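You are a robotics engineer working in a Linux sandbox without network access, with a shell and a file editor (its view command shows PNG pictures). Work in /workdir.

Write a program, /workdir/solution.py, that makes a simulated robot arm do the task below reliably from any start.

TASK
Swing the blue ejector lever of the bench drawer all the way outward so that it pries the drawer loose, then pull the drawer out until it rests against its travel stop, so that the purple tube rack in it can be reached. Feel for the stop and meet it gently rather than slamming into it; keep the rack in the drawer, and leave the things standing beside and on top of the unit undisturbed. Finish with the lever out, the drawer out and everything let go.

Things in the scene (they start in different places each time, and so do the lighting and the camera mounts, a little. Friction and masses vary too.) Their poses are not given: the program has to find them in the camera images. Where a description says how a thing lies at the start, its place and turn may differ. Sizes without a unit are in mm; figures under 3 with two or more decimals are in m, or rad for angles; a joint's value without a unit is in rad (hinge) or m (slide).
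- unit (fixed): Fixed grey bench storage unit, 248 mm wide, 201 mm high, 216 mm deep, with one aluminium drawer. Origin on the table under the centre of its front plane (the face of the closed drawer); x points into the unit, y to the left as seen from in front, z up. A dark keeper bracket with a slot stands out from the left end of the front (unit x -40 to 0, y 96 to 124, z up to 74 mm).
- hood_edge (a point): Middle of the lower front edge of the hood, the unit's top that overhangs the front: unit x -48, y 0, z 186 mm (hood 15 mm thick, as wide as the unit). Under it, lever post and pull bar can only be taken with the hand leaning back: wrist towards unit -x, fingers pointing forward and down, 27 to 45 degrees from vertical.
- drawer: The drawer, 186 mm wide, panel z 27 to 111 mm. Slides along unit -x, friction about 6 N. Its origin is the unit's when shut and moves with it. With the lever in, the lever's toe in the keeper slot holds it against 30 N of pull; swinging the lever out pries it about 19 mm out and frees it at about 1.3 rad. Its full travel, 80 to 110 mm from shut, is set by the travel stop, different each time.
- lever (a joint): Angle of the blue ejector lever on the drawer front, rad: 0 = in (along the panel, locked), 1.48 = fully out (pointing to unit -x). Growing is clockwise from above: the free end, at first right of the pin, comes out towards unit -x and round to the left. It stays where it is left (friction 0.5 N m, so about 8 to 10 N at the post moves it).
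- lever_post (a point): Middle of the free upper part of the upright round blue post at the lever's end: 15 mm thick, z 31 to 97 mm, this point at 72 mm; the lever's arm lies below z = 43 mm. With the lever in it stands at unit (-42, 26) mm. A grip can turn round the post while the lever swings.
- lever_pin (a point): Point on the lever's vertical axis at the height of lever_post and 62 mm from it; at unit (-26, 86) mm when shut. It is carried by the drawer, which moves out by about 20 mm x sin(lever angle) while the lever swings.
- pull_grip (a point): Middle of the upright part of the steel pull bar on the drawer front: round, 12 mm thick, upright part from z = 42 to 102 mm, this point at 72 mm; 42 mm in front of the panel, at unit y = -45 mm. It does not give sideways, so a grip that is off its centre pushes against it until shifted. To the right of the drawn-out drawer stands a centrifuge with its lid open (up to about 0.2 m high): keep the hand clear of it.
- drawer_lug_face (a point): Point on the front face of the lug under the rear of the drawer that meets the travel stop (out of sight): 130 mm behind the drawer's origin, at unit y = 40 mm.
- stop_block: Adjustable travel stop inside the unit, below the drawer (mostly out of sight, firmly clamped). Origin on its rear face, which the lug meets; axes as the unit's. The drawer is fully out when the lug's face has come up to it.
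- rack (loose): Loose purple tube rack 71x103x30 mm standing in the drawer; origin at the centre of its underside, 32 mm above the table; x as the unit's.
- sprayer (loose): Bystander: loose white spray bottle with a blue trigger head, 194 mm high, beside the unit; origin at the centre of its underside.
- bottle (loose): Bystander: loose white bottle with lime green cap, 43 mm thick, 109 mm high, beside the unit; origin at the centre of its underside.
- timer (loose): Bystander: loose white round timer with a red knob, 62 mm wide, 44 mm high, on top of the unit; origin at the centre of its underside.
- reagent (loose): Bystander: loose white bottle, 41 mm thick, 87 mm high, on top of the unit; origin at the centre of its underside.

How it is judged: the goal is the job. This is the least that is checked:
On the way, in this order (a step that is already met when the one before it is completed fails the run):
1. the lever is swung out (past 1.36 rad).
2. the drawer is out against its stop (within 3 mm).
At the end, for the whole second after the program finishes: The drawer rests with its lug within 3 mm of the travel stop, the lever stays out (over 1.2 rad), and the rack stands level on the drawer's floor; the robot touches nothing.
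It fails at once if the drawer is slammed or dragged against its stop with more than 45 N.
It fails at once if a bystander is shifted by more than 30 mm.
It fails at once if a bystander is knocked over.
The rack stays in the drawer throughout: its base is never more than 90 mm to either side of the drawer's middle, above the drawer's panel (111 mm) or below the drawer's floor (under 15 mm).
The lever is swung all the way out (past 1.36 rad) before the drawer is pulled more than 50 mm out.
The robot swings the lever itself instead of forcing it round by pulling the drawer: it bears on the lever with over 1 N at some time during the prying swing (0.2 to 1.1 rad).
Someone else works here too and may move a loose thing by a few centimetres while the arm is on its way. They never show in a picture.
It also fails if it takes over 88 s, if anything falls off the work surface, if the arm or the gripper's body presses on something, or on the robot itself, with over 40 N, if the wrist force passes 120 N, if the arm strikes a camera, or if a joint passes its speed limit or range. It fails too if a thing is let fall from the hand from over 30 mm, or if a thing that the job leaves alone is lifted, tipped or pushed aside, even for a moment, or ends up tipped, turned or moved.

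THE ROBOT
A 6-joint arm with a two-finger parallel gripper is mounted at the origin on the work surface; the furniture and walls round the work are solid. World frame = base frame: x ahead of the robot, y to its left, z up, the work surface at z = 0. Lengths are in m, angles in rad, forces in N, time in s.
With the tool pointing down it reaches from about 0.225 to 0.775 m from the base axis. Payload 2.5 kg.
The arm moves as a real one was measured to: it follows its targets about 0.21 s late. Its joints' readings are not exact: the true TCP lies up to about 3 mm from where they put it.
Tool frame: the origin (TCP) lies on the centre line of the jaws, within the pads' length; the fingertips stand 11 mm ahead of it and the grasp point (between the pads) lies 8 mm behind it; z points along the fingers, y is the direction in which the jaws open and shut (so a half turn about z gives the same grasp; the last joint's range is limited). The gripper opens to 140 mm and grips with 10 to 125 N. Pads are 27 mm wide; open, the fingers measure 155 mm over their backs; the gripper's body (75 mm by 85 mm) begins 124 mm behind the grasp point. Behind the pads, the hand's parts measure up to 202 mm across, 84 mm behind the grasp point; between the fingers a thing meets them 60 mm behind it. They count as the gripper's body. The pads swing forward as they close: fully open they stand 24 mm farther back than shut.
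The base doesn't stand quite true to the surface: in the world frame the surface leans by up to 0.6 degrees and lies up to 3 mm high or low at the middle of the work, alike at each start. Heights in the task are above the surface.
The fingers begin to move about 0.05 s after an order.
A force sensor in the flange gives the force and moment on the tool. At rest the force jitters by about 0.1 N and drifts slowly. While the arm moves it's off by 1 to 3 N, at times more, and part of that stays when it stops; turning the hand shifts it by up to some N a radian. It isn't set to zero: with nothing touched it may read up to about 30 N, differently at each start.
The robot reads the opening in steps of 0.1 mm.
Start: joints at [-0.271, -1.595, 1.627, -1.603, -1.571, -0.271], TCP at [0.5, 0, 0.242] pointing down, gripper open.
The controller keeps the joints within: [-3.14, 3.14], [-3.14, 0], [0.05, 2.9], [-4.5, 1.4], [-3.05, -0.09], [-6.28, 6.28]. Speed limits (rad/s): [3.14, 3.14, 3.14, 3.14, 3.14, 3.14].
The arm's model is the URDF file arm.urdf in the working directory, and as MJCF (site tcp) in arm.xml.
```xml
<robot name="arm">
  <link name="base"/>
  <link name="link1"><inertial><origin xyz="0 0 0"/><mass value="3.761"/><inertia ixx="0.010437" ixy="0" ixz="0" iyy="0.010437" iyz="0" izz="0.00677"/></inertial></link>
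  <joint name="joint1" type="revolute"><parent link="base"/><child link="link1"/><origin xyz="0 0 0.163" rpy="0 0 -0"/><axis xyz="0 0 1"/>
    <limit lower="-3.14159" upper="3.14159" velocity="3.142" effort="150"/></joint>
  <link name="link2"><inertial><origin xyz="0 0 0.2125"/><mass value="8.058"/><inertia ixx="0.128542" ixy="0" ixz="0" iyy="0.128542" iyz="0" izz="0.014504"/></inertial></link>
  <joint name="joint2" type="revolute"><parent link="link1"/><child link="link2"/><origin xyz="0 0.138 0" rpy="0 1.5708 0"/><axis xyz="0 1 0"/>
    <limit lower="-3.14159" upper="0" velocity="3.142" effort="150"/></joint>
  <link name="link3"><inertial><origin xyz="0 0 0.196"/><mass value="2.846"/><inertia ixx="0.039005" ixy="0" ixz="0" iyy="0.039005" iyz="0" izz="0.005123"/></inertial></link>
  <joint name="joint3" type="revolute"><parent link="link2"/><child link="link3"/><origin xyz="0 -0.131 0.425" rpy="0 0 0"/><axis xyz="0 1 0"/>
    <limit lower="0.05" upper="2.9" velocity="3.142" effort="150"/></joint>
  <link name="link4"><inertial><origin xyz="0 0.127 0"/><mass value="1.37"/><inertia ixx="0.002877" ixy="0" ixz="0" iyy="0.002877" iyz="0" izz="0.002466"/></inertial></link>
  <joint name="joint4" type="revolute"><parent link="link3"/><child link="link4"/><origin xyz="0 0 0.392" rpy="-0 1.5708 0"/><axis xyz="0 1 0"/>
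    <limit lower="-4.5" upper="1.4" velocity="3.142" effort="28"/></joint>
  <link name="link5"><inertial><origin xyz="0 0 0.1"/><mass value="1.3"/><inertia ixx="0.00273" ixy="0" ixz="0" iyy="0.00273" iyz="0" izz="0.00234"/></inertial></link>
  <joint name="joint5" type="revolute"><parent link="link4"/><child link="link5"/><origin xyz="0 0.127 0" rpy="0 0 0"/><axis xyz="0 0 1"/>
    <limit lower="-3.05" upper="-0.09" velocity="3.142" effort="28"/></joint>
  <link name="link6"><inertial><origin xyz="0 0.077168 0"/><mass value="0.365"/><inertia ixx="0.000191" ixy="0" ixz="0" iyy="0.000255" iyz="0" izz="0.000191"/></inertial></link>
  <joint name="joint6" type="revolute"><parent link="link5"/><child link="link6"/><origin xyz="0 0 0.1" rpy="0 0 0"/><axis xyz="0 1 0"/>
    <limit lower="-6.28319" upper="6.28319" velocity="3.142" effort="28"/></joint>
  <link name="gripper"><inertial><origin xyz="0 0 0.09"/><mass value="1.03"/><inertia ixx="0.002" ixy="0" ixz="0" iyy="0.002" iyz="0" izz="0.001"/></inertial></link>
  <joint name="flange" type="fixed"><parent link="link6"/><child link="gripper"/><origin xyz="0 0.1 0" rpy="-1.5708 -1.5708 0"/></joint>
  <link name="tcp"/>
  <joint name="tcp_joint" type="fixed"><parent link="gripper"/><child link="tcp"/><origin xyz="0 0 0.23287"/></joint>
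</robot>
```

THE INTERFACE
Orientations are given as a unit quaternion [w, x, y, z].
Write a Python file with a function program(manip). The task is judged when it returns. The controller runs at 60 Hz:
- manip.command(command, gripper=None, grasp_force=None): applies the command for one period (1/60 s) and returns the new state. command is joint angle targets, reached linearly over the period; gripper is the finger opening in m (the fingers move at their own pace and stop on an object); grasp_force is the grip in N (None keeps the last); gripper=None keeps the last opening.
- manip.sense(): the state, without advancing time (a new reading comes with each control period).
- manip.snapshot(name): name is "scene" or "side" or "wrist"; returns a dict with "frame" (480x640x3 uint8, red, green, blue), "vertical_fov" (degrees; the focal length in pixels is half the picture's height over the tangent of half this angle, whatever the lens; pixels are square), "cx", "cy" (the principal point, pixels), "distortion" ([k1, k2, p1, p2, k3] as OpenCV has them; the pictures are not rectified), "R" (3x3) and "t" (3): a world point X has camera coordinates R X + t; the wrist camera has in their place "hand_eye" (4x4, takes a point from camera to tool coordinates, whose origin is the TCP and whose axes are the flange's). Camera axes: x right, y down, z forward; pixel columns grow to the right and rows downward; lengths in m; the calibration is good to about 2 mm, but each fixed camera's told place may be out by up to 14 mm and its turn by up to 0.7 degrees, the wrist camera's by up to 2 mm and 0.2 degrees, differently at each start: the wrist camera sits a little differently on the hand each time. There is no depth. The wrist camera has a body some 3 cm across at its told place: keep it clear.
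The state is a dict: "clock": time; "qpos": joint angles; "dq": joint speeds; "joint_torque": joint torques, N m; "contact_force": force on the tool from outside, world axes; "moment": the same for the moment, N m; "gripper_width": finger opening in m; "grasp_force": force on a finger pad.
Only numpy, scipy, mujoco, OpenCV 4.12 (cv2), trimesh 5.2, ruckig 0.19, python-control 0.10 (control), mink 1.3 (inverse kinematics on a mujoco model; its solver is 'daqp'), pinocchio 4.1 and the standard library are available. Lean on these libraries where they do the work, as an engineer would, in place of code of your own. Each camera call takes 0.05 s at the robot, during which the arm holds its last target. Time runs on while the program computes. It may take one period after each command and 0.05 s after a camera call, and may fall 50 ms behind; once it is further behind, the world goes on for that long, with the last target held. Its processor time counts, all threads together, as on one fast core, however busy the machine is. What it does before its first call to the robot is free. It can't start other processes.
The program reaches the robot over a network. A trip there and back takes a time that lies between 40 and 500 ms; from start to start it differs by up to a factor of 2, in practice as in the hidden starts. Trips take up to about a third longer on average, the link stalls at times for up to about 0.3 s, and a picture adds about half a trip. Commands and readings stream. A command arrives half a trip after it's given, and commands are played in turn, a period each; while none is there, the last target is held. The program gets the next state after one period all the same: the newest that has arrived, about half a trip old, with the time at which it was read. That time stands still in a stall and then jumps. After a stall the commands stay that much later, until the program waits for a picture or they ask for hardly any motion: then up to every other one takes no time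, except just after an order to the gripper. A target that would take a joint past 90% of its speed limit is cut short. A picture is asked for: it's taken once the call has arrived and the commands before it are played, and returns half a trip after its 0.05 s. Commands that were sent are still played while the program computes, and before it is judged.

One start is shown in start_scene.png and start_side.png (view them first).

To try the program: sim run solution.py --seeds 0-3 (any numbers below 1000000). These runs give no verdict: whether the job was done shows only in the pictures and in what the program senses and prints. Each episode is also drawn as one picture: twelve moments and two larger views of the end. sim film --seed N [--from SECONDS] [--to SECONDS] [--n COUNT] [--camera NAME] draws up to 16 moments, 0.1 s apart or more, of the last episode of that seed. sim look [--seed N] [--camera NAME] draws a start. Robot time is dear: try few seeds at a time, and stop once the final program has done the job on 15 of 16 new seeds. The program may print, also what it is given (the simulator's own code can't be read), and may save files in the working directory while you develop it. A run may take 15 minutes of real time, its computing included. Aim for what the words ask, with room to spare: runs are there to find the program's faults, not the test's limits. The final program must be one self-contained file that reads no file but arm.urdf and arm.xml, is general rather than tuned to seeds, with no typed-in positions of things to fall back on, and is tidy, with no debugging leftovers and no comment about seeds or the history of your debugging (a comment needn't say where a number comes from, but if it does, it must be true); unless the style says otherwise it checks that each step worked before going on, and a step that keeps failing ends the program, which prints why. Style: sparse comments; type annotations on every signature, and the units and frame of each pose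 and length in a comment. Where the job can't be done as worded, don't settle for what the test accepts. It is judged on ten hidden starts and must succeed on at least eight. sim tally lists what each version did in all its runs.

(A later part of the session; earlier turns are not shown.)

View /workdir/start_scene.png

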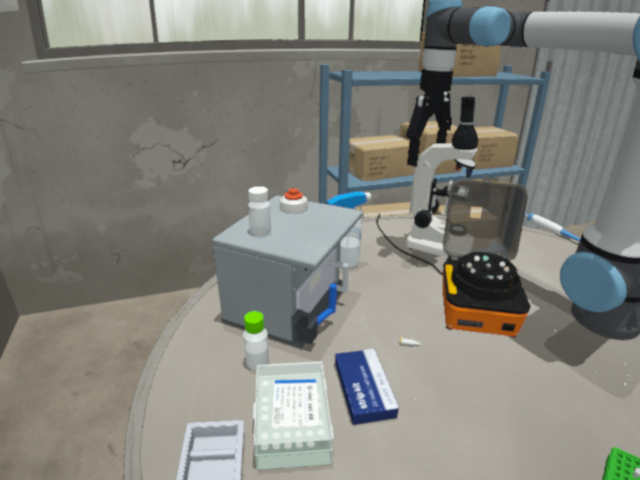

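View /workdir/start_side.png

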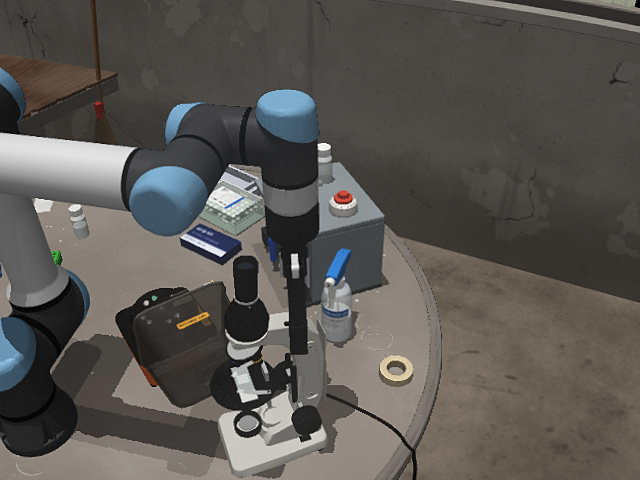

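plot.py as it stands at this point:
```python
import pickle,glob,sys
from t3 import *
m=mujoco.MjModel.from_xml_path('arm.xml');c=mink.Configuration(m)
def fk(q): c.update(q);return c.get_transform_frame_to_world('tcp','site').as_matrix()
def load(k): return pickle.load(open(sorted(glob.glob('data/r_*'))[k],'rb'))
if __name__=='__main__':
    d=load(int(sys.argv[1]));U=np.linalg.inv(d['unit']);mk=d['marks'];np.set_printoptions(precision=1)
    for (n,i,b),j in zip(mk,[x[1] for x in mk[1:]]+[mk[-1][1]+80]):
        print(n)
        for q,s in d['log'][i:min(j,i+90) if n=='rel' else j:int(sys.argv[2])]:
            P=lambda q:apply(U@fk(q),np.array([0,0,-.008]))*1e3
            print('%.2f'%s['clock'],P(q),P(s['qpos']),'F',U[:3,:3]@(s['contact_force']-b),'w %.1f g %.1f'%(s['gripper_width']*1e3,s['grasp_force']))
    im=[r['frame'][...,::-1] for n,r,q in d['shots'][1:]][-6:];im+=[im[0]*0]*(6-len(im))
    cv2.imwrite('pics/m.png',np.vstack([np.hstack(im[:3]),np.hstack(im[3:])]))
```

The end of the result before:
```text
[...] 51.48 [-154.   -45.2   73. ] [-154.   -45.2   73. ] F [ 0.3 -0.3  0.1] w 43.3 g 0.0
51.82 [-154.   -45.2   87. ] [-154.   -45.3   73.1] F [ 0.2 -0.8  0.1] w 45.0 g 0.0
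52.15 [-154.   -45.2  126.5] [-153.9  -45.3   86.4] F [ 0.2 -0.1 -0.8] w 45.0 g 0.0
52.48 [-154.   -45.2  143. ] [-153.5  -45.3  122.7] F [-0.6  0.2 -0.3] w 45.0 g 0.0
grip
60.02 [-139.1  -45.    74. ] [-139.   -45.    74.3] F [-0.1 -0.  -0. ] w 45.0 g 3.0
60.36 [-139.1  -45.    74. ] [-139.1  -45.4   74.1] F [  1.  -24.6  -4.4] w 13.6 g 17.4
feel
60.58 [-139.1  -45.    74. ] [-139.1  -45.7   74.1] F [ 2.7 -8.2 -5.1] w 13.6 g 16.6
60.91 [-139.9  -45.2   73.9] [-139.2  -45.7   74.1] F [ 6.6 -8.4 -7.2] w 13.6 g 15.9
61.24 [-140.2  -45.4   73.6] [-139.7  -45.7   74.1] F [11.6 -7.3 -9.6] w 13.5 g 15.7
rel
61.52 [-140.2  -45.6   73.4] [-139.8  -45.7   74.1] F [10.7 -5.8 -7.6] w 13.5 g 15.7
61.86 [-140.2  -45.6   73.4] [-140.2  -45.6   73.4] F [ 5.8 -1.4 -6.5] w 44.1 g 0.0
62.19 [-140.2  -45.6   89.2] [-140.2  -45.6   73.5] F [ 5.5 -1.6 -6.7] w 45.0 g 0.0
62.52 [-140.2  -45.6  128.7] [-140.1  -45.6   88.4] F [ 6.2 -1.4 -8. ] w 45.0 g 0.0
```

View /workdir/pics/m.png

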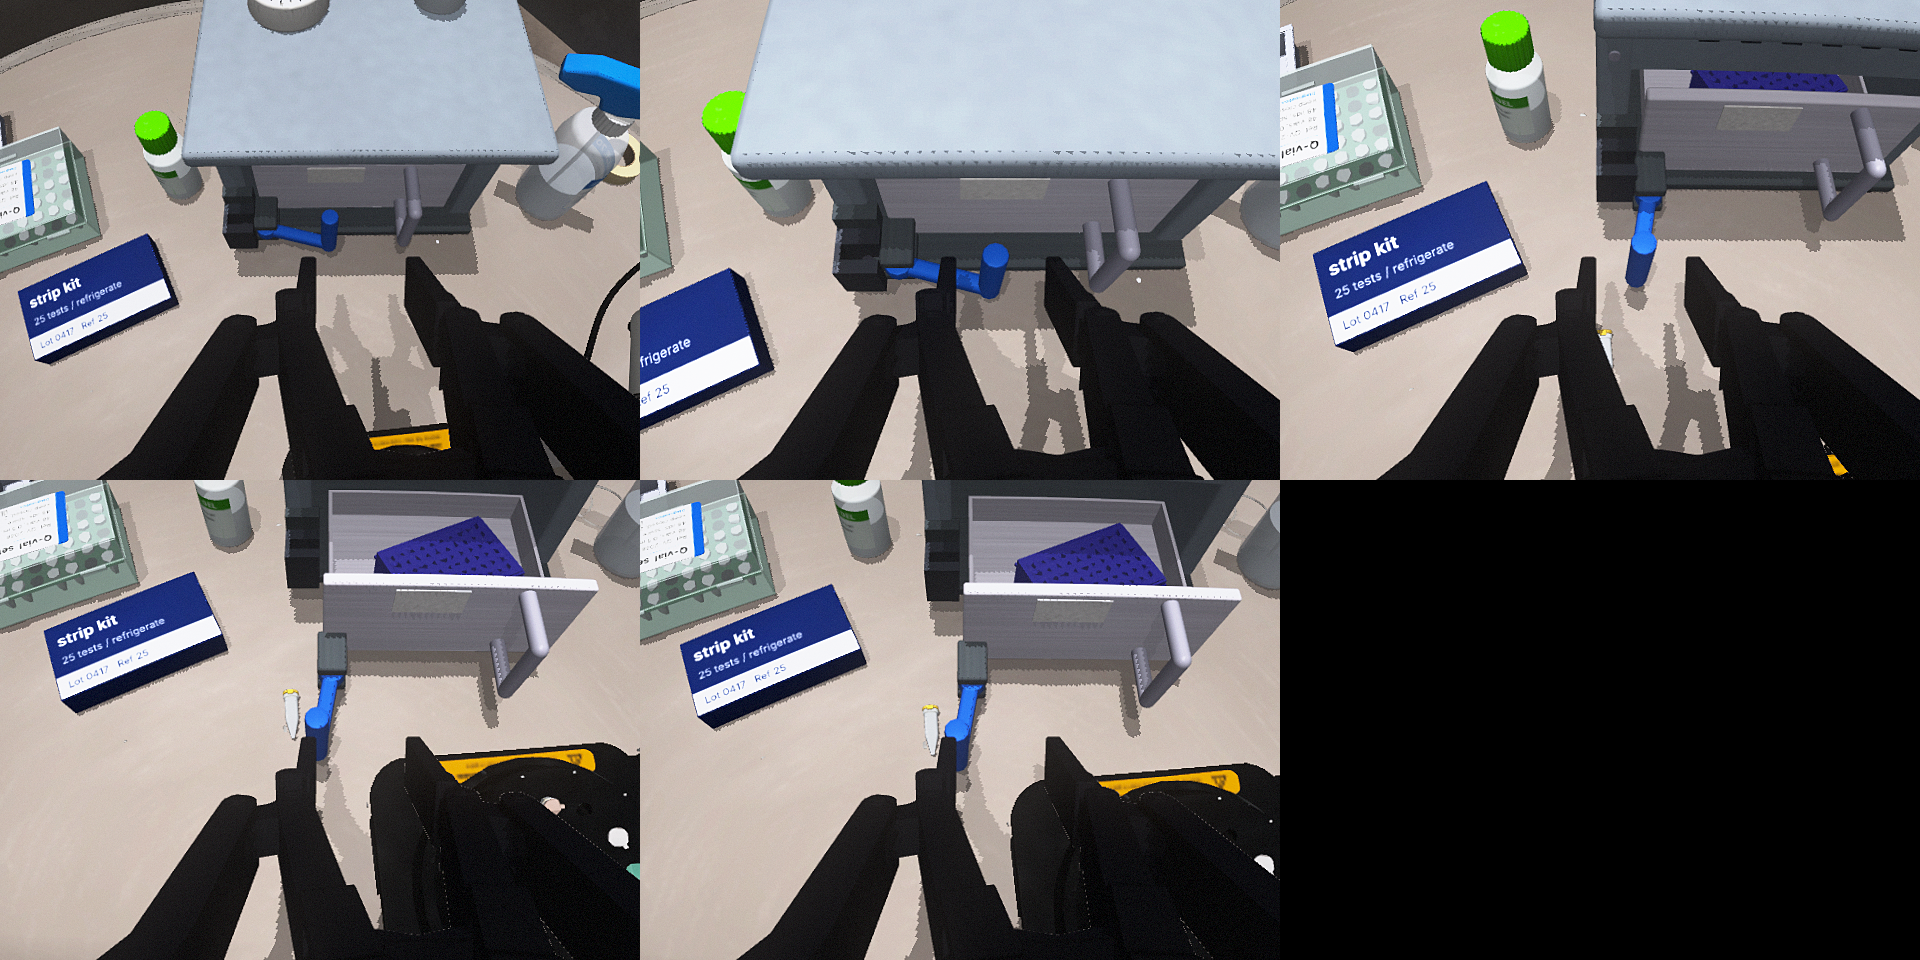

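```bash
cd /workdir; cat > t5.py <<'E'
from plot import *
d=load(int(sys.argv[1]));W=[(r,View(r,fk(q))) for n,r,q in d['shots'] if n=='wrist']
u=d['unit'];print(pr(u))
for idx in ([0],[1],[0,1]):
    sc,u2=refine_unit([W[i][1] for i in idx],u);print(idx,sc,pr(u2),read_lever(W[1][1],u2))
cv2.imwrite('pics/m.png',np.vstack([draw(*W[i],u,True,3)[100:950] for i in (0,1)]))
E
python t5.py -1
```

View /workdir/pics/m.png

View /workdir/pics/film_4_4.png

```text
[ 0.4973  0.3322 -0.0082  0.4533]
[0] 0.6091954022988506 [ 0.4976  0.3326 -0.0091  0.4462] (0.0029411764705882804, 0.008823529411764707)
[1] 0.528169014084507 [ 0.4971  0.3316 -0.0066  0.4645] (0.09999999999999998, 0.002176470588235296)
[0, 1] 0.5284810126582279 [ 0.4973  0.3322 -0.0083  0.4539] (0.0405882352941177, 0.006000000000000001)
```

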